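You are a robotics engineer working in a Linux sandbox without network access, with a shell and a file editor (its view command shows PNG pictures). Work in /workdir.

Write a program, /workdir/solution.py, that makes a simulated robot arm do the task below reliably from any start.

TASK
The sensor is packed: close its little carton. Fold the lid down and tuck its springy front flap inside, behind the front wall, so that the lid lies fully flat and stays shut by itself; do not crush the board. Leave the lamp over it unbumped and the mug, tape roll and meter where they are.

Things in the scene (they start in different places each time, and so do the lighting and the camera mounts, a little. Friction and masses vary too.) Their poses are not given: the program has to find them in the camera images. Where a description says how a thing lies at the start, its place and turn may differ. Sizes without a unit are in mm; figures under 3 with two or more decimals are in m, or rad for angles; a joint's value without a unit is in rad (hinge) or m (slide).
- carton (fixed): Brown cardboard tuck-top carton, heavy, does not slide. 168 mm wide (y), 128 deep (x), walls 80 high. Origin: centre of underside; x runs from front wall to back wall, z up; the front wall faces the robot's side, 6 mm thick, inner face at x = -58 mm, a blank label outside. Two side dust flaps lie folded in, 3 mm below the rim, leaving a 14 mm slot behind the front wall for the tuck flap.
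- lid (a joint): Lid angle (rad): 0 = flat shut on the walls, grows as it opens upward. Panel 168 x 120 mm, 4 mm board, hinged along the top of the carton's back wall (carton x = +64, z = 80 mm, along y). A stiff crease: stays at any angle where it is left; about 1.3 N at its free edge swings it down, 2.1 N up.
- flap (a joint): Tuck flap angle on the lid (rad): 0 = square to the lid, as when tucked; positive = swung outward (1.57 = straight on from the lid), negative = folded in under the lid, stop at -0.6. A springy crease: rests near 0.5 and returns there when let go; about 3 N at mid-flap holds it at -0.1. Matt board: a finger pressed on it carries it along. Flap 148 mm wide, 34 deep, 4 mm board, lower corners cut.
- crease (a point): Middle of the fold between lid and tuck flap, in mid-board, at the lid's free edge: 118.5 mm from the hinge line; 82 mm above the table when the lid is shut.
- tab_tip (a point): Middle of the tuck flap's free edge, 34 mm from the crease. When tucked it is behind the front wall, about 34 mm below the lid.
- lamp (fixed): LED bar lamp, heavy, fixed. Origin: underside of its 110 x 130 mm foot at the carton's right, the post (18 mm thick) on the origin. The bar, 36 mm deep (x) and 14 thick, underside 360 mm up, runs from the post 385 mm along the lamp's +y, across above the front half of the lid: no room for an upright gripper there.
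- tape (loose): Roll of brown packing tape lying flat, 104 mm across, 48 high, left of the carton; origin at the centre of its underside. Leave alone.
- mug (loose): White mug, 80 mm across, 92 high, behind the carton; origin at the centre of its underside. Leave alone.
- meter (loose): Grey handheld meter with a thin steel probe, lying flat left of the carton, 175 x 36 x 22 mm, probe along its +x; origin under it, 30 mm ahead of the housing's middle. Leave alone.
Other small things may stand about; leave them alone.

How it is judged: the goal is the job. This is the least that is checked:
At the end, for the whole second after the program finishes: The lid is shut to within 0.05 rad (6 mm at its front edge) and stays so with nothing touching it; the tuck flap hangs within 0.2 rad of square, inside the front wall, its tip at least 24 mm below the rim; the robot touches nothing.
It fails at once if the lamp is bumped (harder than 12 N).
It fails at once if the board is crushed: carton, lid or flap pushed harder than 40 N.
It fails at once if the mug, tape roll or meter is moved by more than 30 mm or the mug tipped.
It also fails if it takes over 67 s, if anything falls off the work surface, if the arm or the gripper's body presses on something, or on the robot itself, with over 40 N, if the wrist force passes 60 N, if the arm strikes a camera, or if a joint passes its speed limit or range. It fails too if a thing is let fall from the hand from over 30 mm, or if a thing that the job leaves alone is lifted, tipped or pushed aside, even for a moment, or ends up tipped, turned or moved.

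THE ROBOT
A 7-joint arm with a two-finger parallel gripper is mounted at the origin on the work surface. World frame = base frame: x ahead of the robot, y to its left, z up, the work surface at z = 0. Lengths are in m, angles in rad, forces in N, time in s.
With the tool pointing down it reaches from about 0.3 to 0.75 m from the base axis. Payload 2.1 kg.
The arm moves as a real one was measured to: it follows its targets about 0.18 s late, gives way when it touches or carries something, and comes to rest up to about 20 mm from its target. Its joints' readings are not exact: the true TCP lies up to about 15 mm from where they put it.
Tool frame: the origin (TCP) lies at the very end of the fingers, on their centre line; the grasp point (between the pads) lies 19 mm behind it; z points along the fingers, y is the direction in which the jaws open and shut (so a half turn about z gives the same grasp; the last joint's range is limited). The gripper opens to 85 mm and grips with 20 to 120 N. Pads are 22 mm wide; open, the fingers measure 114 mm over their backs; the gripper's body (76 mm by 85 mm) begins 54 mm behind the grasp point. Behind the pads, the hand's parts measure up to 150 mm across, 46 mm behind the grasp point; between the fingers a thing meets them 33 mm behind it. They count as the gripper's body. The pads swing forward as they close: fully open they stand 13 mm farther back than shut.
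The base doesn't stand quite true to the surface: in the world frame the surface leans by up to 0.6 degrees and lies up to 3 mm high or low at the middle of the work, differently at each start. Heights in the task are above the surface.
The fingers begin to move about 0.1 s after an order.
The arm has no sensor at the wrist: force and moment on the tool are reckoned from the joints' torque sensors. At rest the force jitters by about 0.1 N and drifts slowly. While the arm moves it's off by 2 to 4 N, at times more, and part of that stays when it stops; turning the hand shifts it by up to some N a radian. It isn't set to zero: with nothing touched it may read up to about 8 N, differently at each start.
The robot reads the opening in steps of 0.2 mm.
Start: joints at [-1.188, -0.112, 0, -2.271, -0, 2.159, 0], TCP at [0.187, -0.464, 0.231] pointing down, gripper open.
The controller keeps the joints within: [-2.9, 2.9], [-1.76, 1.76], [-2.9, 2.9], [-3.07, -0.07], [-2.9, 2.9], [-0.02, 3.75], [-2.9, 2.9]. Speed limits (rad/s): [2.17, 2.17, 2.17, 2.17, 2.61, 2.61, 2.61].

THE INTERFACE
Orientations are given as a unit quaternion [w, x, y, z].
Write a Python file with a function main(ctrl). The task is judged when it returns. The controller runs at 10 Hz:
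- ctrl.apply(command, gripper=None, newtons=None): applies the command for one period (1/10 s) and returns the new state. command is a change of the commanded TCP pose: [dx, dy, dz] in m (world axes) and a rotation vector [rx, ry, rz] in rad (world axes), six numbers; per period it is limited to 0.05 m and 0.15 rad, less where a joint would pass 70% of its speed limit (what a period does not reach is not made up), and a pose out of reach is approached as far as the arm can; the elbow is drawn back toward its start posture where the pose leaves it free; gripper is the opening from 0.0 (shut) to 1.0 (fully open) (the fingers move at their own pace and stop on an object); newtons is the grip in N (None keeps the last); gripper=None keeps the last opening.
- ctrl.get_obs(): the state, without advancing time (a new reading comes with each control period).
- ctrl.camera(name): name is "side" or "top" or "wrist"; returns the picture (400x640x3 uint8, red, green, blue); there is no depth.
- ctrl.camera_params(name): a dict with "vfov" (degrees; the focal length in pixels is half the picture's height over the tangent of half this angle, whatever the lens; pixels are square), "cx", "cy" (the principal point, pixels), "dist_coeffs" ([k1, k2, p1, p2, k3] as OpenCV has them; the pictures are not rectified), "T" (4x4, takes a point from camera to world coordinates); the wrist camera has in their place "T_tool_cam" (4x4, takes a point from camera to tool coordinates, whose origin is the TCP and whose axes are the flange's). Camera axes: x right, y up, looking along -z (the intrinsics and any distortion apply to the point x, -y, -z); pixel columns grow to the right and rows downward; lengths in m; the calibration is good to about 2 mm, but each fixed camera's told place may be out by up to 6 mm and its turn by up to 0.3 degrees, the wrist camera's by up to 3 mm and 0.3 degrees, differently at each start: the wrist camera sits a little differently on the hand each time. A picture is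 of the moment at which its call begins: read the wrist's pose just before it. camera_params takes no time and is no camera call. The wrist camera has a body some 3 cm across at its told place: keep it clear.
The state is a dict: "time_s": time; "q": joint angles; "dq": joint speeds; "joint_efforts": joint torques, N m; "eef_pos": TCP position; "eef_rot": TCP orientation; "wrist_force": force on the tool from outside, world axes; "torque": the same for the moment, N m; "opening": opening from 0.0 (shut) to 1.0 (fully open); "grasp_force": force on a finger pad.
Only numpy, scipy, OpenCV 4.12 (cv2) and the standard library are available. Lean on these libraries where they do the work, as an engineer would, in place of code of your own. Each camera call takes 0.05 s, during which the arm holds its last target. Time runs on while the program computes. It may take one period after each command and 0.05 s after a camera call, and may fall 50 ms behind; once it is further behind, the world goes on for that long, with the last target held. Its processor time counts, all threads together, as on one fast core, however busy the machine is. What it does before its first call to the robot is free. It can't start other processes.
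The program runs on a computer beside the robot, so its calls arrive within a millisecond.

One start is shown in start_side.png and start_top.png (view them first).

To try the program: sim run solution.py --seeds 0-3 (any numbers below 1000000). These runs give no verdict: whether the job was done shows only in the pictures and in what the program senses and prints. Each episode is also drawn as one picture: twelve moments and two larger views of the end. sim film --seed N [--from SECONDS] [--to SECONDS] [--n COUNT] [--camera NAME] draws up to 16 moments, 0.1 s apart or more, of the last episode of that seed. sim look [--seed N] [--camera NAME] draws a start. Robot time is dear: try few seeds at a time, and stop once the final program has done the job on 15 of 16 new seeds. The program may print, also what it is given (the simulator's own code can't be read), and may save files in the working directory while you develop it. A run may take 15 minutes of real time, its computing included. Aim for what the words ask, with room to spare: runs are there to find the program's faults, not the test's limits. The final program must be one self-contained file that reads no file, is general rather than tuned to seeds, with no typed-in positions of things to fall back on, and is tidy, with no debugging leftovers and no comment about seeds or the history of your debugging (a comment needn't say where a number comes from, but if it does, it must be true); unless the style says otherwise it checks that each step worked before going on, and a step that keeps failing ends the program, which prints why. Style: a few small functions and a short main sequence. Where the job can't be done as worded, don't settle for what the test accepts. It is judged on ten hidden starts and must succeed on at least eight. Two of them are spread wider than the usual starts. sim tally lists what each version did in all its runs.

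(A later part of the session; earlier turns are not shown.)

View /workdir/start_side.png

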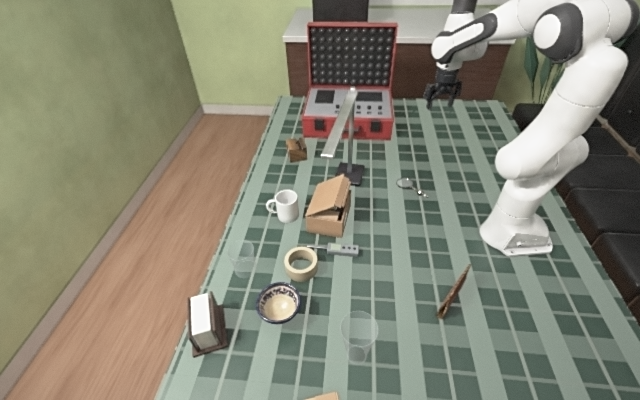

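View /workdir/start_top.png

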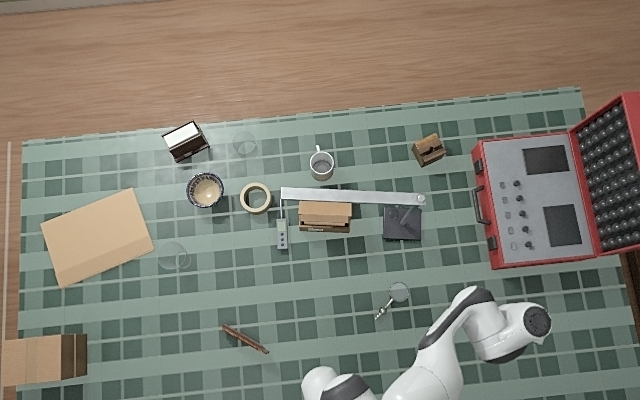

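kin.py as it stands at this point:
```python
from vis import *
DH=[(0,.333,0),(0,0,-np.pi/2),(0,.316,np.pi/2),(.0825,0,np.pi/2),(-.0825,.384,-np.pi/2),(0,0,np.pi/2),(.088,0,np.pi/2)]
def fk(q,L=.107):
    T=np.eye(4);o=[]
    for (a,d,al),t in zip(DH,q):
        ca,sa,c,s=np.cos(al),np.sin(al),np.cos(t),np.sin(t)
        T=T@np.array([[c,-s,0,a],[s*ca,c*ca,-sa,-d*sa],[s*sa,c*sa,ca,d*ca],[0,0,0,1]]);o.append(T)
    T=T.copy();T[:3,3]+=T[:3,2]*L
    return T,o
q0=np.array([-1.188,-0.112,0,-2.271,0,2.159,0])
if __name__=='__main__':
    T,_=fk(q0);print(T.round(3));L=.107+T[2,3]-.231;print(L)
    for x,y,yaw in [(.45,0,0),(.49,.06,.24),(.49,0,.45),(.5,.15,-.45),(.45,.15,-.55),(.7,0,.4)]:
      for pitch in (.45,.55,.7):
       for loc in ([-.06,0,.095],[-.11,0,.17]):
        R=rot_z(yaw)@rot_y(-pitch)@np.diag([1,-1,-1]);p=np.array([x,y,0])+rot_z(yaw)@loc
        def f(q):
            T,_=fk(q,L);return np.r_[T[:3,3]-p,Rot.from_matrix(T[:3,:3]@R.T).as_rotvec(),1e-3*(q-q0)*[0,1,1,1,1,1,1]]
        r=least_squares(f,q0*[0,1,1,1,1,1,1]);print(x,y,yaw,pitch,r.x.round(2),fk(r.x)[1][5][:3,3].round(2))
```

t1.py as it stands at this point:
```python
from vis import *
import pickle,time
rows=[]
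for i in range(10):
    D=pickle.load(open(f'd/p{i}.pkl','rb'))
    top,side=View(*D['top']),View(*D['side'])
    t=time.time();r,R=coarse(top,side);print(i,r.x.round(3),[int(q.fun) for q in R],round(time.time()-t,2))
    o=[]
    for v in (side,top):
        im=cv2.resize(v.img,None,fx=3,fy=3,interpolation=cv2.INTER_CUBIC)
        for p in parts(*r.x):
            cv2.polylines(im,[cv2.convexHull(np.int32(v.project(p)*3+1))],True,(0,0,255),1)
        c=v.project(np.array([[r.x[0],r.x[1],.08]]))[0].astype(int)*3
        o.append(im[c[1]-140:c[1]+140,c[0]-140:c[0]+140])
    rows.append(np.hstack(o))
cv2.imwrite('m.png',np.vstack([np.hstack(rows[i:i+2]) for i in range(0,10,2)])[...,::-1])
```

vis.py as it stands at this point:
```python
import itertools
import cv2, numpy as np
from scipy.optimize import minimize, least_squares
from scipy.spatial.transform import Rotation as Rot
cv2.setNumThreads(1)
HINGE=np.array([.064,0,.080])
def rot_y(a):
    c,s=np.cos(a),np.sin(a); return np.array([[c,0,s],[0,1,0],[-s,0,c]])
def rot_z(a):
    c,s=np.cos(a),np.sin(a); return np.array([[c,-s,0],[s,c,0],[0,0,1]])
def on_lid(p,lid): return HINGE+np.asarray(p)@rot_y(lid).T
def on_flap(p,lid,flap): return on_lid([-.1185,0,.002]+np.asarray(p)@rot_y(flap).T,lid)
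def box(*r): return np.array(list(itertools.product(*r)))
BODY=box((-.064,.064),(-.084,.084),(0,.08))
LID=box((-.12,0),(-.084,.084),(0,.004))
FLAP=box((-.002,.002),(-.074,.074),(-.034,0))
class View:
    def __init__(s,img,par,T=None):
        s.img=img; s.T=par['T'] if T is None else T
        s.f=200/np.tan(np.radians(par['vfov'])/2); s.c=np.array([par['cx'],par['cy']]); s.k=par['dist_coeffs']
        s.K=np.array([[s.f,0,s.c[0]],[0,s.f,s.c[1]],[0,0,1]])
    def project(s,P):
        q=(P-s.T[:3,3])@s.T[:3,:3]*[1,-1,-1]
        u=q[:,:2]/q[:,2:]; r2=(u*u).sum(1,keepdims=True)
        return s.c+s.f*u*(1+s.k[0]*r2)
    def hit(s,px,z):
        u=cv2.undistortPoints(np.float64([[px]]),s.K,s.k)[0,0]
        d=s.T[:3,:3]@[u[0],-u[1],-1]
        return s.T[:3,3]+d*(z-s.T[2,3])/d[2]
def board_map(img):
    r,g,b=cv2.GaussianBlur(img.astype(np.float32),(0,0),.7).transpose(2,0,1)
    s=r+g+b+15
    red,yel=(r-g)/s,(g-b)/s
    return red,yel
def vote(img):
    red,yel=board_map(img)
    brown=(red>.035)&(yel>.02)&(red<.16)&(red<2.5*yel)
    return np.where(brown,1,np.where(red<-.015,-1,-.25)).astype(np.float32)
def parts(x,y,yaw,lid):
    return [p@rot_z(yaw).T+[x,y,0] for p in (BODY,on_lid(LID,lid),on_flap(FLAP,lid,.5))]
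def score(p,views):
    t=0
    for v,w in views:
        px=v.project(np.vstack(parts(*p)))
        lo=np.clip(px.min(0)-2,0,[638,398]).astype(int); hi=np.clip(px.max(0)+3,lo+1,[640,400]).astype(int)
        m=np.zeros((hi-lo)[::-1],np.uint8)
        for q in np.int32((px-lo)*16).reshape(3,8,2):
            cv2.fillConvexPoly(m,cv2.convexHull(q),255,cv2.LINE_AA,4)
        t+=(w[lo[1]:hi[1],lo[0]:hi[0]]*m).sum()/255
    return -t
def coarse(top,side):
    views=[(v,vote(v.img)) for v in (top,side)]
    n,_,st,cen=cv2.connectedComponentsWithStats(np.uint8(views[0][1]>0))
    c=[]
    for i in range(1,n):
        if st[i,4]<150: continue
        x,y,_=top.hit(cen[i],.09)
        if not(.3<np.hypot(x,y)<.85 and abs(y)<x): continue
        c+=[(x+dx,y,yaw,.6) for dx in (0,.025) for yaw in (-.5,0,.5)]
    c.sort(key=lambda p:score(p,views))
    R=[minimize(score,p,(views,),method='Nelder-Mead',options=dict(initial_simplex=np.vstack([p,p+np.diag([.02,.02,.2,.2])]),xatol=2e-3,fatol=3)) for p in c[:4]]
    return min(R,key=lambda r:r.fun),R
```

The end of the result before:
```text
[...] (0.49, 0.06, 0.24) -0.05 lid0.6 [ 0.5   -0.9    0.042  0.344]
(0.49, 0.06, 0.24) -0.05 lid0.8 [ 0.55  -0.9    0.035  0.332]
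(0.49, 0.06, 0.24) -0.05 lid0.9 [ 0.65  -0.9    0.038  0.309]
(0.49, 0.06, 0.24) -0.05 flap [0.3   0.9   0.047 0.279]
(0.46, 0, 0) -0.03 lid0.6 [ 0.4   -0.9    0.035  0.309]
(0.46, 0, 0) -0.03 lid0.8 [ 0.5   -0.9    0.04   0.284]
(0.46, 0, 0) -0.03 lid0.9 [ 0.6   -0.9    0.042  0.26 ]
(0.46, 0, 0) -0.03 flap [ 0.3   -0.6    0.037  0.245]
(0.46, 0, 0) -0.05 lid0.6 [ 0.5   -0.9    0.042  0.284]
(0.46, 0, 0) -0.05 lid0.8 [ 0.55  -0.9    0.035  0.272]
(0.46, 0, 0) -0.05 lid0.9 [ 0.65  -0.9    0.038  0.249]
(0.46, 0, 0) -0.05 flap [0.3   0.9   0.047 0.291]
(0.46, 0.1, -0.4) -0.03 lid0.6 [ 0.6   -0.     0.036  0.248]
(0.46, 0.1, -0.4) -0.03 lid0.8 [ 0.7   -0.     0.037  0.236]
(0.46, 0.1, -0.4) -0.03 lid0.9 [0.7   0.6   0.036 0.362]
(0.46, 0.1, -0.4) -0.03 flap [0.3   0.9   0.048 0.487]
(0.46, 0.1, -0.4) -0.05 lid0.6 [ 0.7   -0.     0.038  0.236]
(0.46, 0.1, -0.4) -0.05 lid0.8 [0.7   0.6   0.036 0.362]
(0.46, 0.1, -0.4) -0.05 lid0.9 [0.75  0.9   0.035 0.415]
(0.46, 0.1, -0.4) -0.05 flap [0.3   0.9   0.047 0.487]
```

```bash
cd /workdir; cat >> vis.py <<'E'
BAR=box((-.018,.018),(-.012,.385),(.36,.374))
POST=box((-.009,.009),(-.009,.009),(0,.36))
FOOT=box((-.055,.055),(-.065,.065),(0,.012))
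def lparts(x,y,yaw): return [p@rot_z(yaw).T+[x,y,0] for p in (BAR,POST,FOOT)]
def gvote(img):
    red,yel=board_map(img)
    return np.clip(2-np.hypot(red,yel*.5)/.018,-1,1).astype(np.float32)
E
sed -i 's/def score(p,views):/def score(p,views,parts=parts):/' vis.py
cat > t4.py <<'E'
from vis import *
import pickle,time
rows=[]
for i in range(10):
    D=pickle.load(open(f'd/p{i}.pkl','rb'))
    top,side=View(*D['top']),View(*D['side'])
    x,y,yaw,l=coarse(top,side)[0].x
    t=time.time()
    views=[(v,gvote(v.img)) for v in (top,side)]
    c=[np.r_[(rot_z(yaw)@[dx,dy,0])[:2]+[x,y],yaw+a] for dx in np.arange(-.09,.03,.02) for dy in (-.3,-.25,-.2) for a in (-.1,0,.1)]
    c.sort(key=lambda p:score(p,views,lparts))
    R=[minimize(score,p,(views,lparts),method='Nelder-Mead',options=dict(initial_simplex=np.vstack([p,p+np.diag([.02,.02,.1])]),xatol=2e-3,fatol=3)) for p in c[:3]]
    r=min(R,key=lambda r:r.fun);print(((np.r_[r.x[:2]-[x,y],0])@rot_z(yaw)).round(3),round(r.x[2]-yaw,3),[int(q.fun) for q in R],time.time()-t)
    o=[]
    for v,w in views:
        im=v.img.copy()
        for p in lparts(*r.x):
            cv2.polylines(im,[cv2.convexHull(np.int32(v.project(p)+.5))],True,(0,0,255),1)
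        o.append(im[70:270,240:460]);o.append(cv2.cvtColor(np.uint8(127*w+127),8)[70:270,240:460])
    rows.append(np.hstack(o))
cv2.imwrite('m.png',np.vstack([np.hstack(rows[i:i+2]) for i in range(0,10,2)])[...,::-1])
E
python3 t4.py
```

View /workdir/m.png

```text
[-0.022 -0.262  0.   ] 0.006 [-4256, -4266, -4264] 0.13034319877624512
[-0.016 -0.27   0.   ] 0.026 [-3784, -3787, -3784] 0.07832503318786621
[-0.023 -0.269  0.   ] -0.051 [-3882, -3884, -3881] 0.12070035934448242
[-0.035 -0.277  0.   ] -0.035 [-3098, -3100, -3099] 0.0695960521697998
[-0.028 -0.273  0.   ] -0.049 [-4042, -4042, -4043] 0.08816337585449219
[-0.039 -0.276  0.   ] -0.076 [-4288, -4287, -4288] 0.08544659614562988
[-0.006 -0.271  0.   ] 0.001 [-3494, -3491, -3494] 0.06438755989074707
[-0.029 -0.266  0.   ] 0.047 [-4592, -4591, -4590] 0.08144092559814453
[-0.013 -0.274  0.   ] -0.013 [-3871, -3873, -3872] 0.10016298294067383
[-0.016 -0.267  0.   ] 0.042 [-3851, -3846, -3850] 0.07829976081848145
```

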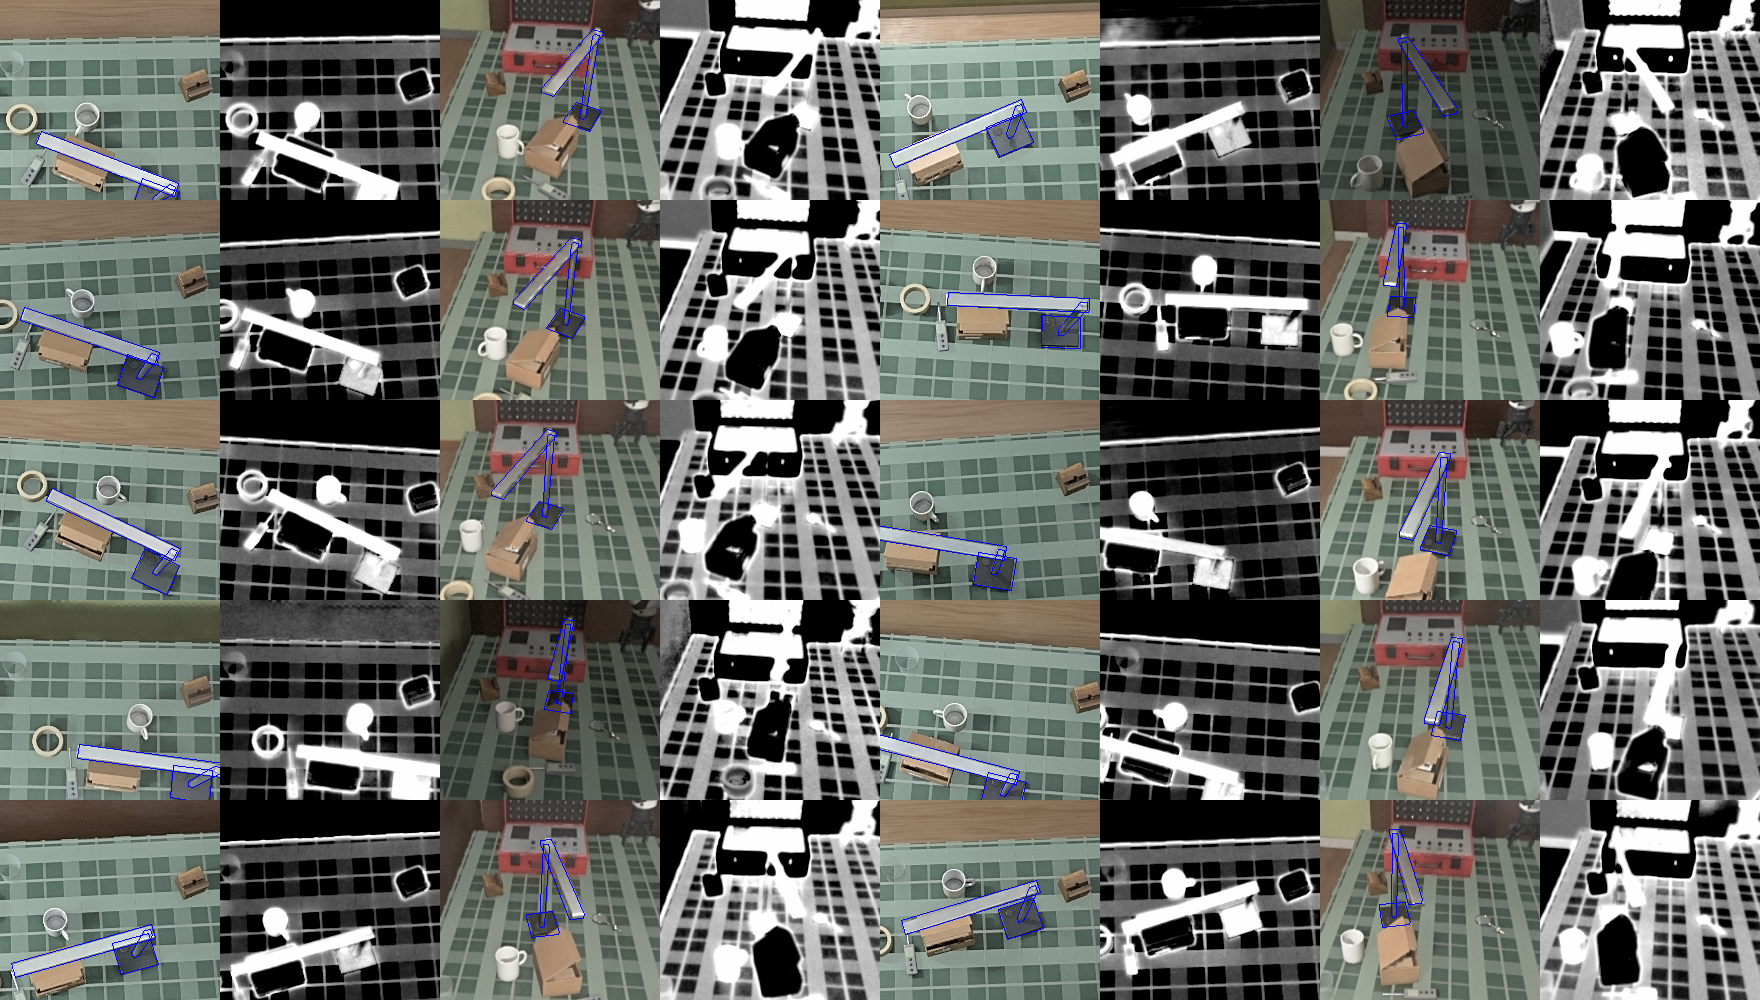

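```bash
cd /workdir; cat vis.py > exp1.py; cat >> exp1.py <<'E'
import pickle
def tool(p,r,s=0): return Rot.from_rotvec([-r,0,0]).as_matrix()@rot_y(-p)@np.diag([1,-1,-1])@rot_z(s)
LOG=[];PICS=[]
class Arm:
    def __init__(s,c):
        s.c=c;s.o=c.get_obs();s.p,s.R=s.pose()
    def pose(s): return s.o['eef_pos'].copy(),Rot.from_quat(np.roll(s.o['eef_rot'],-1))
    def step(s,p,R):
        s.o=s.c.apply(np.r_[p-s.p,(R*s.R.inv()).as_rotvec()],gripper=0.);s.p,s.R=p,R
        LOG.append((p,R.as_quat(),s.o))
    def move(s,p,R,T,hold=8):
        p0,R0=s.p,s.R;w=(R*R0.inv()).as_rotvec();n=int(T*10)
        for i in range(1,n+1):
            u=(1-np.cos(np.pi*i/n))/2;s.step(p0+u*(p-p0),Rot.from_rotvec(u*w)*R0)
        for i in range(hold): s.step(p,R)
    def snap(s):
        o=s.c.get_obs();PICS.append((s.c.camera('wrist'),s.c.camera_params('wrist'),o))
def main(ctrl):
    top,side=[View(ctrl.camera(n),ctrl.camera_params(n)) for n in('top','side')]
    x,y,yaw,l=coarse(top,side)[0].x
    C=rot_z(yaw);W=lambda p:C@p+[x,y,0]
    a=Arm(ctrl);R=Rot.from_matrix(C@tool(.45,-.3))
    a.snap()
    a.move(W([-.16,-.1,.2]),R,3);a.snap()
    a.move(W([-.12,0,.16]),R,1.5);a.snap()
    a.move(W([-.11,0,.11]),R,1.5);a.snap()
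    a.move(W([-.11,0,.06]),R,1.5);a.snap()
    f0=a.o['wrist_force']
    for i in range(70):
        a.step(a.p+C[:,0]*.001,R)
        if (a.o['wrist_force']-f0)@C[:,0]<-10:break
    a.move(a.p,R,.1);a.snap()
    a.move(W([-.11,0,.06]),R,1.5);a.snap()
    for d in ([.002,0,0],[.002,0,0],[.002,0,0],[-.002,0,0],[-.002,0,0],[0,0,.002],[0,0,.002],[0,0,.002]): a.move(a.p+C@d,R,.1,5)
    pickle.dump((LOG,PICS,(x,y,yaw,l)),open('/workdir/d/e1.pkl','wb'))
E
sim run exp1.py --seeds 2; cat > t5.py <<'E'
from vis import *
import pickle
L,P,(x,y,yaw,l)=pickle.load(open('d/e1.pkl','rb'));C=rot_z(yaw)
np.set_printoptions(suppress=True,linewidth=200)
for i,(p,q,o) in enumerate(L):
  if i%2==0:
    print(round(o['time_s'],1),((p-[x,y,0])@C*1e3).round(1),((o['eef_pos']-p)@C*1e3).round(1),(Rot.from_quat(np.roll(o['eef_rot'],-1))*Rot.from_quat(q).inv()).as_rotvec().round(3),(o['wrist_force']@C).round(1),o['q'].round(2) if i%10==0 else '')
cv2.imwrite('m.png',np.vstack([np.hstack([P[i][0][::-1,::-1],P[i+1][0][::-1,::-1]]) for i in (1,3,5)])[...,::-1])
E
python3 t5.py
```

View /workdir/m.png

```text
seed 2: ran (25.51 s, 0.06 s of it while the program computed)
  peaks (forces smoothed over 0.04 s; joint_speed as a share of its limit): {'wrist_N': 11.74, 'joint_speed': 0.69}
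seed 2 drawn, picture: /workdir/pics/film_11_2.png
1 run
0.3 [-209.3 -600.8  230. ] [-0.1 -1.4  0.1] [ 0.     0.001 -0.002] [ 0.  -0.2 -3. ] [-1.19 -0.11  0.   -2.27 -0.    2.16 -0.  ]
0.5 [-208.2 -589.8  229.4] [ -1.6 -11.6  -0.1] [ 0.004  0.014 -0.018] [-0.2 -0.8 -2. ] 
0.7 [-206.1 -568.5  228.1] [ -2.5 -25.2  -3.2] [ 0.016  0.037 -0.041] [ 0.5 -1.1 -2.5] 
0.9 [-203.1 -537.6  226.2] [ -0.2 -35.1  -4.4] [ 0.023  0.049 -0.057] [ 1.4 -1.5 -4.2] 
1.1 [-199.2 -498.6  223.9] [  1.  -42.1  -3. ] [ 0.028  0.057 -0.067] [-0.5 -2.8 -2.1] 
1.3 [-194.8 -453.2  221.2] [  1.7 -46.8  -1.7] [ 0.031  0.064 -0.075] [-0.8 -1.2 -2.1] [-1.08 -0.3   0.03 -2.52  0.13  2.25 -0.09]
1.5 [-189.8 -403.3  218.2] [  2.1 -49.3  -1. ] [ 0.034  0.069 -0.08 ] [ 0.1 -1.5 -3.3] 
1.7 [-184.7 -351.1  215. ] [  2.1 -49.8  -0.6] [ 0.036  0.074 -0.082] [-0.5 -0.4 -3.6] 
1.9 [-179.6 -298.9  211.9] [  1.7 -48.1  -0.3] [ 0.035  0.076 -0.082] [ 0.1 -0.9 -1.3] 
2.1 [-174.7 -248.9  208.9] [  1.  -44.5  -0.3] [ 0.033  0.074 -0.078] [-0.6 -0.9 -3. ] 
2.3 [-170.2 -203.5  206.2] [  0.  -39.7  -0.3] [ 0.029  0.069 -0.072] [-1.1  0.2 -1.7] [-0.59 -0.72  0.14 -2.96  0.5   2.49 -0.18]
2.5 [-166.3 -164.5  203.9] [ -0.8 -33.8  -0.6] [ 0.024  0.06  -0.064] [-0.4  0.1 -2.8] 
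2.7 [-163.3 -133.6  202. ] [ -1.9 -27.1   0.5] [ 0.02   0.047 -0.053] [-0.2 -0.4 -1.9] 
2.9 [-161.2 -112.3  200.7] [ -3.5 -19.6   3.5] [ 0.014  0.028 -0.04 ] [-0.9 -0.5 -3.2] 
3.1 [-160.1 -101.4  200.1] [ -3.8 -11.4   3.6] [ 0.011  0.015 -0.025] [-0.1 -0.  -1.6] 
3.3 [-160. -100.  200.] [-4.  -4.6  0.5] [ 0.007  0.011 -0.012] [-0.1 -0.7 -0.9] [-0.19 -0.7   0.26 -3.04  0.8   2.79 -0.22]
3.5 [-160. -100.  200.] [-4.1 -4.  -0.9] [ 0.006  0.012 -0.01 ] [ 1.  -0.5 -1.3] 
3.7 [-160. -100.  200.] [-4.1 -4.  -0.8] [ 0.006  0.012 -0.009] [ 0.9 -0.2 -0.8] 
3.9 [-160. -100.  200.] [-4.1 -4.  -0.8] [ 0.006  0.012 -0.009] [ 1.1 -0.5 -0.9] 
4.2 [-159.6  -98.9  199.6] [-4.5 -5.1 -0.4] [ 0.005  0.012 -0.009] [ 0.8 -0.5 -0.7] 
4.4 [-156.2  -90.5  196.2] [ -7.4 -12.7   2.8] [ 0.005  0.009 -0.011] [ 1.4  0.2 -0.4] [-0.18 -0.69  0.27 -3.04  0.81  2.81 -0.23]
4.6 [-150.  -75.  190.] [-12.3 -21.2   5.8] [ 0.     0.003 -0.008] [-0.3  0.5 -0.3] 
4.8 [-142.1  -55.2  182.1] [-15.2 -26.2   9. ] [-0.004 -0.002 -0.002] [-1.5 -0.1 -3.3] 
5.0 [-133.8  -34.5  173.8] [-15.6 -27.6  10.4] [-0.007 -0.003  0.005] [-1.2 -0.8 -2.2] 
5.2 [-126.6  -16.5  166.6] [-14.1 -25.6   9. ] [-0.011 -0.     0.013] [-0.2  0.1 -0.9] 
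5.4 [-121.7   -4.3  161.7] [-11.  -20.5   5.6] [-0.015  0.003  0.021] [-2.4 -0.3 -0.9] [-0.04 -0.32  0.34 -2.88  0.94  3.08 -0.22]
5.6 [-120.    0.  160.] [ -7.6 -12.3   0.9] [-0.011  0.007  0.019] [-1.3  0.4 -0.9] 
5.8 [-120.    0.  160.] [-6.3 -6.  -2.2] [-0.008  0.009  0.015] [-0.5 -0.5 -1.2] 
6.0 [-120.    0.  160.] [-5.6 -4.9 -1.8] [-0.005  0.008  0.014] [-1.4  0.1 -1.1] 
6.2 [-120.    0.  160.] [-4.4 -4.3 -0.7] [-0.004  0.007  0.014] [-0.9  0.7 -1.8] 
6.4 [-120.    0.  160.] [-3.6 -3.6 -0.2] [-0.002  0.006  0.014] [ 0.5 -0.9 -3. ] [ 0.05 -0.23  0.27 -2.84  0.87  3.13 -0.14]
6.6 [-119.6    0.   157.8] [-3.2 -3.   2. ] [-0.001  0.006  0.014] [-1.4 -0.5 -2.9] 
6.8 [-118.3    0.   151.7] [-4.  -2.8  6.5] [0.001 0.005 0.011] [ 0.4 -0.1 -1.7] 
7.0 [-116.5   -0.   142.7] [-6.4 -2.2  9.6] [0.006 0.006 0.003] [-0.  -0.6 -0. ] 
7.2 [-114.5    0.   132.4] [-11.6  -2.7  10. ] [ 0.015  0.008 -0.004] [-2.5  0.1 -0.9] 
7.4 [-112.5    0.   122.5] [-15.   -2.6  10.6] [ 0.023  0.012 -0.004] [-0.3  0.6 -0.8] [ 0.71 -0.13 -0.32 -2.77  1.27  3.25 -0.5 ]
7.6 [-111.    -0.   114.8] [-15.   -4.5  10.9] [ 0.019  0.011 -0.004] [-0.6  0.1 -1.6] 
7.8 [-110.1   -0.   110.5] [-10.8  -5.3   9.8] [ 0.006  0.007 -0.006] [-1.9  0.5 -3. ] 
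8.0 [-110.   -0.  110.] [-7.1 -5.5  5.6] [ 0.001  0.008 -0.006] [ 0.5 -0.2 -1.3] 
8.2 [-110.   -0.  110.] [-5.6 -5.5  4.4] [-0.001  0.008 -0.007] [-1.2  0.6 -1.5] 
8.4 [-110.   -0.  110.] [-5.7 -5.   4.5] [-0.001  0.008 -0.007] [-0.9  0.3 -1.4] [ 0.79  0.   -0.42 -2.59  1.87  3.23 -1.11]
8.6 [-110.   -0.  110.] [-5.7 -5.   4.5] [-0.001  0.008 -0.007] [-0.7 -0.1 -1.8] 
8.9 [-110.    -0.   109.5] [-5.6 -5.1  5.1] [-0.001  0.008 -0.007] [-0.5 -0.1 -1.7] 
9.1 [-110.    -0.   105.2] [-6.6 -5.   8.7] [-0.     0.008 -0.007] [-0.5  0.3 -1.6] 
9.3 [-110.    -0.    97.5] [-8.2 -5.1 12.7] [ 0.003  0.008 -0.007] [ 0.  -0.2 -2.9] 
9.5 [-110.    -0.    87.6] [-10.1  -3.7  15.1] [ 0.006  0.009 -0.005] [-0.5 -0.5 -0.1] [ 0.7   0.04 -0.35 -2.55  2.11  3.21 -1.36]
9.7 [-110.    -0.    77.3] [-8.6 -4.6 15.3] [ 0.01   0.009 -0.005] [ 0.3 -0.  -0.9] 
9.9 [-110.    -0.    68.3] [-7.2 -5.4 13.9] [ 0.011  0.009 -0.006] [ 0.1  0.5 -2.4] 
10.1 [-110.    -0.    62.2] [-7.3 -4.5 10.9] [ 0.011  0.011 -0.005] [-0.9  0.5 -1.8] 
10.3 [-110.   -0.   60.] [-7.1 -4.1  6.9] [ 0.008  0.012 -0.003] [-0.8 -0.6 -2.8] 
10.5 [-110.   -0.   60.] [-6.3 -4.5  4.8] [0.003 0.011 0.001] [-0.6  0.  -2.2] [ 0.88  0.18 -0.57 -2.5   2.33  3.09 -1.57]
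10.7 [-110.   -0.   60.] [-5.1 -4.4  5.6] [-0.     0.007  0.004] [-0.2  1.  -2. ] 
10.9 [-110.   -0.   60.] [-4.  -4.1  6.5] [-0.002  0.003  0.006] [-1.  -0.2 -2.2] 
11.1 [-110.   -0.   60.] [-3.1 -4.   6.9] [-0.005 -0.001  0.007] [-0.  -0.9 -2.9] 
11.3 [-108.   -0.   60.] [-4.4 -3.5  7. ] [-0.005 -0.002  0.005] [-0.6 -0.4 -1.2] 
11.5 [-106.    0.   60.] [-4.4 -3.6  7.1] [-0.004 -0.003  0.005] [-0.7 -1.  -2. ] [ 1.01  0.2  -0.7  -2.5   2.3   3.07 -1.53]
11.7 [-104.    0.   60.] [-4.6 -3.8  7. ] [-0.004 -0.002  0.005] [-0.4 -0.9 -2.1] 
11.9 [-102.    0.   60.] [-5.  -3.9  6.8] [-0.003 -0.002  0.005] [-0.3  0.3 -1.3] 
12.1 [-100.    0.   60.] [-5.5 -4.1  6.6] [-0.003 -0.002  0.006] [-0.4  0.3 -2.6] 
12.3 [-98.   0.  60.] [-6.  -4.3  6.4] [-0.002 -0.001  0.006] [ 0.1  0.3 -2.6] 
12.5 [-96.   0.  60.] [-6.7 -4.6  6.1] [-0.002 -0.     0.006] [-0.1  0.1 -2.3] [ 1.06  0.22 -0.75 -2.5   2.21  3.05 -1.44]
12.7 [-94.   0.  60.] [-7.4 -4.9  5.9] [-0.001  0.001  0.006] [-1.1 -0.7 -1.4] 
12.9 [-92.   0.  60.] [-7.6 -4.9  5.9] [-0.001  0.001  0.006] [-1.2 -0.8 -2. ] 
13.1 [-90.   0.  60.] [-7.5 -4.9  5.9] [-0.001  0.     0.007] [-0.5 -0.5 -2. ] 
13.3 [-88.   0.  60.] [-7.7 -4.8  5.9] [-0.001  0.     0.007] [-1.7  0.1 -1.8] 
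13.5 [-86.  -0.  60.] [-8.  -4.5  5.9] [-0.002  0.001  0.007] [-2.2 -0.6 -1.7] [ 1.06  0.24 -0.76 -2.49  2.15  3.03 -1.37]
13.7 [-84.  -0.  60.] [-8.4 -4.   5.9] [-0.002  0.001  0.007] [-0.8  0.3 -2.8] 
13.9 [-82.  -0.  60.] [-8.8 -3.5  5.9] [-0.003  0.001  0.008] [ 0.1  0.2 -3.1] 
14.1 [-80.  -0.  60.] [-9.3 -3.   6. ] [-0.004  0.001  0.009] [-0.7  0.5 -2.9] 
14.3 [-78.  -0.  60.] [-9.6 -2.7  6.1] [-0.005  0.001  0.009] [-1.1  1.5 -2.5] 
14.5 [-76.  -0.  60.] [-9.  -3.4  6.4] [-0.005 -0.     0.008] [-0.6  0.4 -2.6] [ 1.06  0.26 -0.76 -2.48  2.1   3.02 -1.32]
14.7 [-74.  -0.  60.] [-8.3 -4.3  6.8] [-0.005 -0.002  0.008] [-0.5  0.5 -3.4] 
14.9 [-72.  -0.  60.] [-8.  -4.8  7.1] [-0.005 -0.003  0.007] [-1.3  0.4 -2.7] 
15.1 [-70.  -0.  60.] [-8.  -4.7  7.2] [-0.006 -0.003  0.007] [-3.   0.8 -2.4] 
15.3 [-68.  -0.  60.] [-8.  -4.7  7.1] [-0.006 -0.003  0.007] [-1.4  1.3 -2.5] 
15.5 [-66.  -0.  60.] [-8.8 -4.6  6.8] [-0.006 -0.002  0.007] [-2.9  1.4  0.7] [ 1.01  0.27 -0.74 -2.46  2.06  3.01 -1.29]
15.7 [-64.  -0.  60.] [-10.7  -4.5   6.3] [-0.005  0.     0.008] [-5.5 -0.3  3. ] 
15.9 [-62.  -0.  60.] [-12.6  -4.3   5.8] [-0.004  0.002  0.009] [-8.1  0.4  4.6] 
16.1 [-60.  -0.  60.] [-14.5  -4.2   5.2] [-0.004  0.005  0.011] [-10.2  -0.8   7.2] 
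16.3 [-60.  -0.  60.] [-14.5  -4.1   4.6] [-0.003  0.006  0.011] [-9.2 -1.1  7. ] 
16.5 [-60.  -0.  60.] [-14.5  -3.9   4.1] [-0.001  0.007  0.011] [-8.5 -1.1  6.2] [ 0.97  0.27 -0.7  -2.46  2.04  3.01 -1.27]
16.7 [-60.  -0.  60.] [-14.5  -3.8   3.7] [-0.     0.008  0.01 ] [-8.8 -1.4  6. ] 
16.9 [-60.  -0.  60.] [-14.4  -3.7   3.3] [0.001 0.009 0.01 ] [-8.8 -2.4  6.2] 
17.2 [-60.5  -0.   60. ] [-13.9  -3.6   2.9] [0.002 0.009 0.009] [-9.2 -2.3  5.3] 
17.4 [-64.8  -0.   60. ] [-9.7 -3.5  2.7] [0.003 0.01  0.009] [-7.  -1.7  3.3] 
17.6 [-72.5  -0.   60. ] [-2.1 -3.5  2.6] [0.003 0.01  0.009] [-5.  -1.9  1.8] [ 0.95  0.27 -0.67 -2.45  2.04  3.01 -1.27]
17.8 [-82.4  -0.   60. ] [ 6.5 -3.2  2. ] [ 0.009  0.008 -0.002] [-0.4  0.2 -1.3] 
18.0 [-92.7  -0.   60. ] [12.1 -0.5  0.9] [ 0.009  0.004 -0.006] [ 0.  -0.1 -1.6] 
18.2 [-101.7   -0.    60. ] [13.   1.1 -0.8] [ 0.001  0.004 -0.007] [ 0.8  0.6 -1.4] 
18.4 [-107.8   -0.    60. ] [11.   0.8 -2.4] [-0.004  0.005 -0.007] [-1.1  1.1 -1.7] 
18.6 [-110.   -0.   60.] [ 7.7  0.4 -2.2] [-0.005  0.004 -0.006] [-0.7  0.6 -2.8] [ 1.07  0.27 -0.75 -2.49  2.24  3.03 -1.42]
18.8 [-110.   -0.   60.] [ 5.7 -0.1 -1.4] [-0.007  0.004 -0.006] [-0.7  0.6 -3. ] 
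19.0 [-110.   -0.   60.] [ 5.6 -0.8 -0.5] [-0.009  0.003 -0.005] [-1.   1.8 -2.2] 
19.2 [-110.   -0.   60.] [ 5.5 -1.3  0.2] [-0.011  0.001 -0.004] [-1.6  1.5 -2.8] 
19.4 [-110.   -0.   60.] [ 5.3 -1.7  1. ] [-0.014 -0.    -0.003] [-0.4  1.4 -2.9] 
19.6 [-108.   -0.   60.] [ 3.3 -2.   1.7] [-0.015 -0.001 -0.003] [-1.4  1.  -2.6] [ 1.15  0.26 -0.83 -2.5   2.24  3.03 -1.42]
19.8 [-108.   -0.   60.] [ 4.2 -2.7  2.5] [-0.016 -0.003 -0.004] [-0.6  0.9 -3. ] 
20.0 [-108.   -0.   60.] [ 4.6 -2.6  3.4] [-0.017 -0.005 -0.004] [-0.4  1.  -4. ] 
20.2 [-106.   -0.   60.] [ 2.8 -2.7  4. ] [-0.019 -0.006 -0.001] [-1.5  0.5 -4. ] 
20.4 [-106.   -0.   60.] [ 3.9 -3.5  4.8] [-0.021 -0.007 -0.001] [-1.   0.1 -3.9] 
20.6 [-106.   -0.   60.] [ 4.1 -3.2  5.3] [-0.02  -0.008 -0.   ] [-0.6  0.3 -3.5] [ 1.19  0.26 -0.86 -2.5   2.23  3.03 -1.41]
20.8 [-104.   -0.   60.] [ 2.3 -2.8  5.7] [-0.019 -0.008  0.001] [-0.7 -0.2 -3.4] 
21.0 [-104.   -0.   60.] [ 3.4 -2.8  6.2] [-0.016 -0.009  0.   ] [-1.1  1.  -2.8] 
21.2 [-104.   -0.   60.] [ 3.5 -2.7  6.5] [-0.016 -0.009  0.   ] [-1.5  0.9 -2.7] 
21.4 [-106.   -0.   60.] [ 4.8 -2.7  6.5] [-0.016 -0.009  0.001] [-0.7  0.9 -3.7] 
21.6 [-106.   -0.   60.] [ 3.4 -2.7  6.3] [-0.017 -0.008  0.003] [-0.5  0.3 -2.4] [ 1.21  0.26 -0.89 -2.51  2.21  3.03 -1.39]
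21.8 [-106.   -0.   60.] [ 3.2 -2.6  6.5] [-0.016 -0.008  0.003] [-0.3  0.4 -2. ] 
22.0 [-108.   -0.   60.] [ 4.8 -2.8  6.6] [-0.017 -0.008  0.003] [ 0.9 -1.  -2.4] 
22.2 [-108.   -0.   60.] [ 3.4 -2.7  6.4] [-0.018 -0.007  0.005] [-0.3  1.1 -1.7] 
22.4 [-108.   -0.   60.] [ 3.2 -2.6  6.6] [-0.017 -0.008  0.004] [ 0.3 -0.  -1.8] 
22.6 [-108.   -0.   62.] [ 3.4 -2.6  5.1] [-0.016 -0.009  0.003] [-0.2 -1.2 -3.1] [ 1.25  0.26 -0.92 -2.52  2.21  3.02 -1.39]
22.8 [-108.   -0.   62.] [ 3.6 -2.4  5.6] [-0.015 -0.009  0.002] [-0.4 -0.4 -2. ] 
23.0 [-108.   -0.   62.] [ 3.7 -2.3  5.9] [-0.015 -0.01   0.001] [-0.6 -0.  -1.8] 
23.2 [-108.   -0.   64.] [ 3.8 -2.4  4.3] [-0.016 -0.01   0.002] [-0.8  0.  -1.3] 
23.4 [-108.   -0.   64.] [ 4.1 -2.2  4.7] [-0.016 -0.01   0.002] [-1.6  0.2 -1.5] 
23.6 [-108.   -0.   64.] [ 4.1 -2.2  4.9] [-0.016 -0.01   0.002] [-1.6 -0.1 -1.4] [ 1.27  0.26 -0.94 -2.52  2.2   3.02 -1.37]
23.8 [-108.   -0.   66.] [ 4.3 -2.3  3.2] [-0.016 -0.01   0.003] [-2.  -1.  -0.9] 
24.0 [-108.   -0.   66.] [ 4.6 -2.2  3.5] [-0.016 -0.01   0.003] [-1.2  0.4 -0.6] 
24.2 [-108.   -0.   66.] [ 4.7 -2.1  3.7] [-0.016 -0.01   0.003] [-0.8  0.4 -0.5]
```

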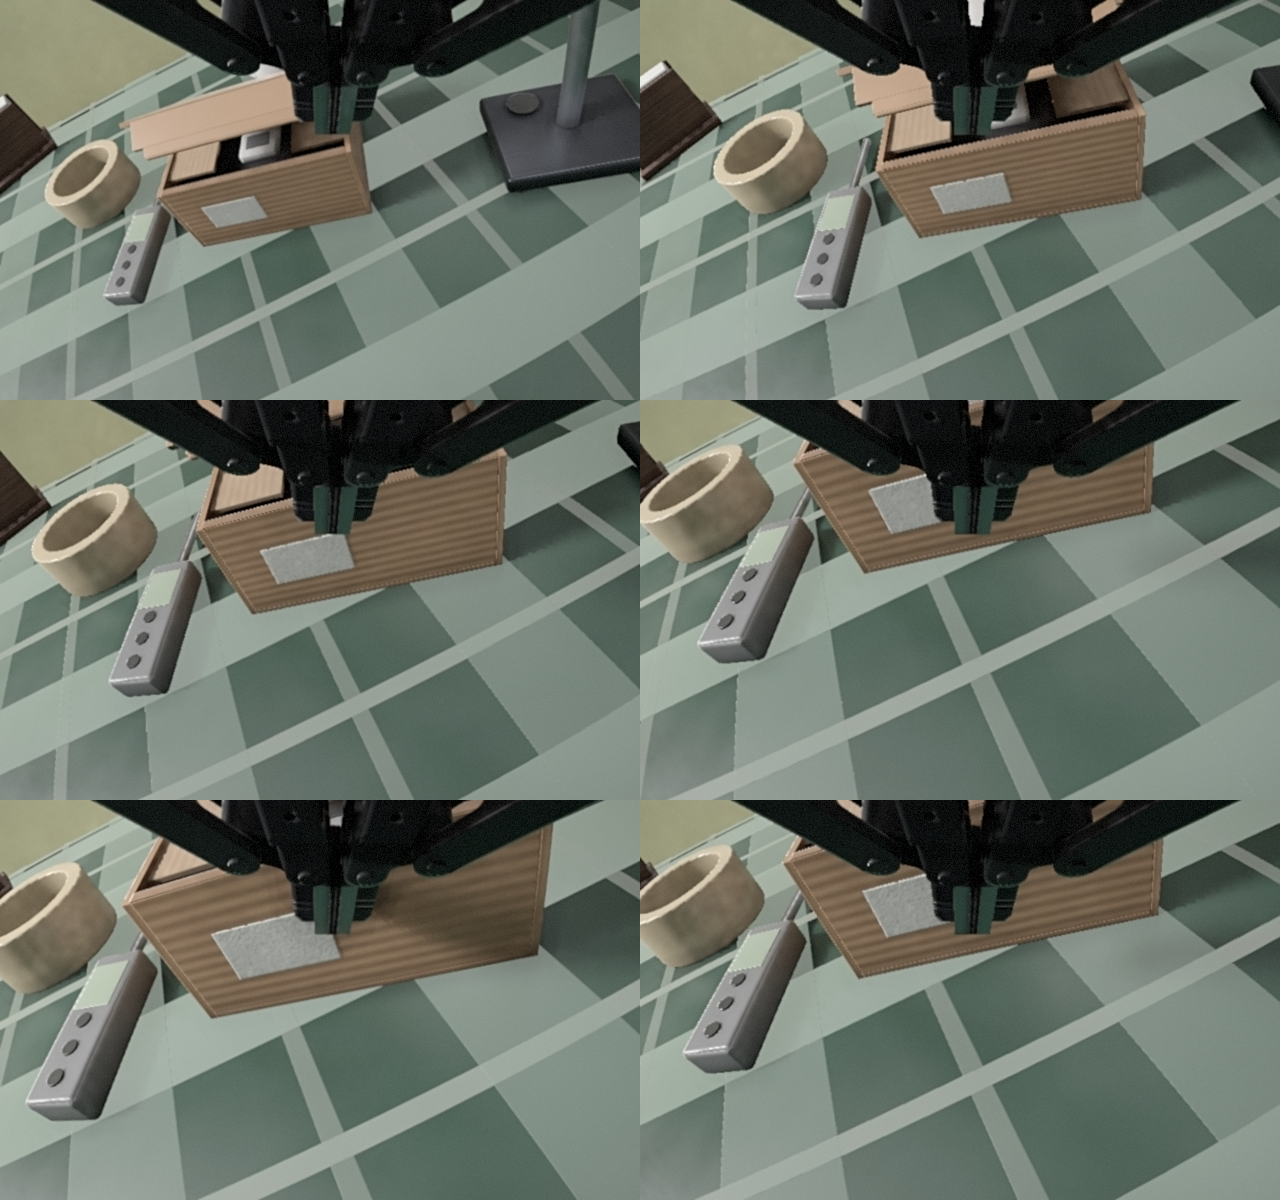

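```bash
cd /workdir; cat > t6.py <<'E'
from kin import *
import pickle
np.set_printoptions(suppress=True,linewidth=200,precision=3)
L,P,(x,y,yaw,l)=pickle.load(open('d/e1.pkl','rb'));C=rot_z(yaw)
def jac(q):
    T,o=fk(q,.2808);return np.array([np.r_[np.cross(t[:3,2],T[:3,3]-t[:3,3]),t[:3,2]] for t in o]).T
for i in range(5,len(L)-6,6):
    q=L[i][2]['q'];dq=(L[i+3][2]['q']-L[i-3][2]['q'])/6
    U,s,V=np.linalg.svd(jac(q));n=V[-1]*np.sign(V[-1][0])
    o=fk(q)[1]
    print(round(L[i][2]['time_s'],1),q,n,'%.4f %.3f smin %.3f'%(n@dq,n@(q0-q),s[-1]),(o[5][:3,3]-[x,y,0])@C)
E
python3 t6.py
```

View /workdir/pics/film_11_2.png

```text
0.8 [-1.169 -0.129  0.004 -2.311  0.015  2.172 -0.008] [ 0.708  0.    -0.693 -0.    -0.108  0.001  0.082] 0.0032 -0.008 smin 0.213 [-0.266 -0.524  0.504]
1.4 [-1.048 -0.35   0.034 -2.566  0.158  2.263 -0.109] [ 0.663  0.005 -0.652 -0.009 -0.291  0.034  0.223] 0.0063 -0.006 smin 0.221 [-0.284 -0.43   0.493]
2.0 [-0.764 -0.633  0.084 -2.859  0.376  2.39  -0.177] [ 0.54   0.016 -0.578 -0.033 -0.484  0.119  0.353] 0.0047 0.026 smin 0.174 [-0.317 -0.303  0.468]
2.6 [-0.417 -0.745  0.202 -3.016  0.634  2.604 -0.188] [ 0.441  0.037 -0.531 -0.058 -0.576  0.189  0.388] -0.0030 0.102 smin 0.127 [-0.346 -0.2    0.434]
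3.2 [-0.202 -0.706  0.262 -3.043  0.793  2.783 -0.219] [ 0.407  0.039 -0.509 -0.072 -0.603  0.203  0.404] 0.0004 0.139 smin 0.104 [-0.361 -0.15   0.416]
3.8 [-0.188 -0.692  0.263 -3.043  0.802  2.8   -0.226] [ 0.406  0.038 -0.509 -0.073 -0.603  0.201  0.405] -0.0001 0.140 smin 0.103 [-0.361 -0.147  0.413]
4.5 [-0.176 -0.679  0.271 -3.043  0.817  2.822 -0.226] [ 0.403  0.038 -0.508 -0.075 -0.606  0.2    0.408] -0.0014 0.148 smin 0.100 [-0.361 -0.143  0.41 ]
5.1 [-0.073 -0.456  0.325 -2.951  0.918  2.999 -0.226] [ 0.437  0.033 -0.523 -0.082 -0.574  0.162  0.414] 0.0008 0.122 smin 0.081 [-0.345 -0.097  0.391]
5.7 [-0.008 -0.246  0.342 -2.84   0.935  3.122 -0.196] [ 0.493  0.015 -0.564 -0.08  -0.514  0.102  0.397] 0.0121 0.028 smin 0.054 [-0.324 -0.056  0.371]
6.3 [ 0.045 -0.234  0.285 -2.836  0.883  3.133 -0.149] [ 0.468  0.005 -0.55  -0.081 -0.538  0.091  0.417] 0.0188 -0.017 smin 0.052 [-0.322 -0.057  0.37 ]
6.9 [ 0.148 -0.211  0.178 -2.836  0.852  3.164 -0.126] [ 0.426 -0.012 -0.519 -0.086 -0.575  0.077  0.452] 0.0304 -0.056 smin 0.043 [-0.321 -0.057  0.365]
7.5 [ 0.823 -0.109 -0.43  -2.728  1.447  3.252 -0.674] [ 0.684 -0.045 -0.686 -0.035 -0.18   0.079  0.141] 0.0565 -1.418 smin 0.012 [-0.307 -0.02   0.361]
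8.1 [ 0.83  -0.002 -0.458 -2.597  1.869  3.229 -1.107] [ 0.707 -0.    -0.707  0.001  0.003  0.001 -0.004] -0.0175 -1.761 smin 0.024 [-0.271  0.002  0.364]
8.7 [ 0.755  0.001 -0.382 -2.594  1.872  3.229 -1.109] [ 0.707  0.    -0.707 -0.    -0.001 -0.     0.001] -0.0159 -1.640 smin 0.023 [-0.271  0.003  0.364]
9.4 [ 0.701  0.025 -0.344 -2.562  2.052  3.214 -1.296] [ 0.707  0.002 -0.702 -0.015 -0.052 -0.015  0.066] -0.0051 -1.373 smin 0.028 [-0.26   0.005  0.365]
10.0 [ 0.771  0.125 -0.461 -2.508  2.304  3.135 -1.558] [ 0.674  0.026 -0.636 -0.057 -0.216 -0.066  0.294] 0.0239 -0.612 smin 0.054 [-0.237  0.003  0.346]
10.6 [ 0.897  0.179 -0.588 -2.503  2.326  3.092 -1.569] [ 0.653  0.057 -0.604 -0.068 -0.251 -0.093  0.359] 0.0213 -0.513 smin 0.069 [-0.235  0.005  0.333]
11.2 [ 0.987  0.189 -0.676 -2.503  2.326  3.08  -1.563] [ 0.645  0.075 -0.595 -0.071 -0.26  -0.103  0.376] 0.0176 -0.557 smin 0.073 [-0.236  0.006  0.333]
11.8 [ 1.03   0.205 -0.719 -2.503  2.273  3.064 -1.5  ] [ 0.645  0.091 -0.6   -0.073 -0.246 -0.118  0.367] 0.0140 -0.690 smin 0.076 [-0.236  0.006  0.331]
12.4 [ 1.054  0.219 -0.747 -2.503  2.222  3.049 -1.444] [ 0.647  0.106 -0.608 -0.073 -0.229 -0.134  0.354] 0.0089 -0.817 smin 0.080 [-0.236  0.005  0.328]
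13.0 [ 1.062  0.231 -0.76  -2.499  2.181  3.037 -1.401] [ 0.648  0.117 -0.615 -0.072 -0.213 -0.146  0.341] 0.0048 -0.912 smin 0.082 [-0.234  0.005  0.327]
13.6 [ 1.062  0.244 -0.763 -2.491  2.147  3.029 -1.365] [ 0.648  0.125 -0.619 -0.072 -0.201 -0.158  0.333] 0.0034 -0.968 smin 0.083 [-0.231  0.005  0.325]
14.2 [ 1.062  0.256 -0.763 -2.482  2.118  3.025 -1.334] [ 0.647  0.133 -0.622 -0.072 -0.192 -0.168  0.327] 0.0020 -1.006 smin 0.084 [-0.229  0.007  0.324]
14.8 [ 1.048  0.266 -0.762 -2.473  2.092  3.016 -1.314] [ 0.648  0.139 -0.627 -0.071 -0.178 -0.177  0.315] -0.0014 -1.057 smin 0.085 [-0.224  0.005  0.323]
15.4 [ 1.019  0.273 -0.741 -2.461  2.067  3.014 -1.295] [ 0.65   0.138 -0.633 -0.069 -0.165 -0.181  0.302] -0.0040 -1.083 smin 0.085 [-0.22   0.005  0.323]
16.0 [ 0.993  0.274 -0.716 -2.459  2.046  3.014 -1.278] [ 0.655  0.133 -0.641 -0.066 -0.153 -0.181  0.286] -0.0046 -1.118 smin 0.083 [-0.219  0.005  0.321]
16.6 [ 0.968  0.274 -0.692 -2.456  2.037  3.014 -1.272] [ 0.658  0.127 -0.645 -0.065 -0.146 -0.18   0.278] -0.0046 -1.121 smin 0.083 [-0.218  0.005  0.32 ]
17.3 [ 0.949  0.274 -0.674 -2.454  2.037  3.014 -1.272] [ 0.659  0.123 -0.647 -0.064 -0.145 -0.178  0.275] -0.0022 -1.108 smin 0.083 [-0.217  0.004  0.319]
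17.9 [ 0.951  0.274 -0.672 -2.454  2.088  3.015 -1.302] [ 0.654  0.12  -0.636 -0.068 -0.168 -0.172  0.301] -0.0008 -0.996 smin 0.084 [-0.218  0.006  0.319]
18.5 [ 1.057  0.269 -0.738 -2.48   2.228  3.034 -1.41 ] [ 0.626  0.125 -0.582 -0.082 -0.252 -0.157  0.398] 0.0112 -0.641 smin 0.086 [-0.234  0.013  0.319]
19.1 [ 1.12   0.263 -0.795 -2.496  2.241  3.034 -1.419] [ 0.62   0.135 -0.572 -0.084 -0.262 -0.158  0.412] 0.0088 -0.645 smin 0.086 [-0.239  0.012  0.321]
19.7 [ 1.155  0.263 -0.829 -2.5    2.241  3.034 -1.419] [ 0.615  0.143 -0.565 -0.085 -0.268 -0.161  0.421] 0.0054 -0.642 smin 0.087 [-0.24   0.012  0.322]
20.3 [ 1.177  0.263 -0.852 -2.501  2.234  3.034 -1.417] [ 0.612  0.15  -0.563 -0.086 -0.27  -0.164  0.424] 0.0047 -0.654 smin 0.087 [-0.24   0.011  0.324]
20.9 [ 1.191  0.263 -0.868 -2.503  2.215  3.029 -1.398] [ 0.614  0.156 -0.569 -0.086 -0.259 -0.17   0.414] 0.0045 -0.733 smin 0.087 [-0.24   0.011  0.324]
21.5 [ 1.209  0.263 -0.884 -2.507  2.211  3.026 -1.392] [ 0.613  0.161 -0.568 -0.086 -0.258 -0.173  0.414] 0.0044 -0.756 smin 0.088 [-0.242  0.01   0.325]
22.1 [ 1.232  0.263 -0.904 -2.513  2.211  3.024 -1.389] [ 0.611  0.167 -0.564 -0.087 -0.26  -0.176  0.419] 0.0045 -0.762 smin 0.089 [-0.244  0.01   0.325]
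22.7 [ 1.25   0.263 -0.92  -2.516  2.211  3.021 -1.384] [ 0.608  0.172 -0.561 -0.087 -0.261 -0.178  0.422] 0.0034 -0.770 smin 0.089 [-0.245  0.01   0.325]
23.3 [ 1.262  0.263 -0.931 -2.517  2.2    3.021 -1.372] [ 0.608  0.176 -0.562 -0.088 -0.259 -0.181  0.42 ] 0.0030 -0.795 smin 0.089 [-0.245  0.01   0.326]
```

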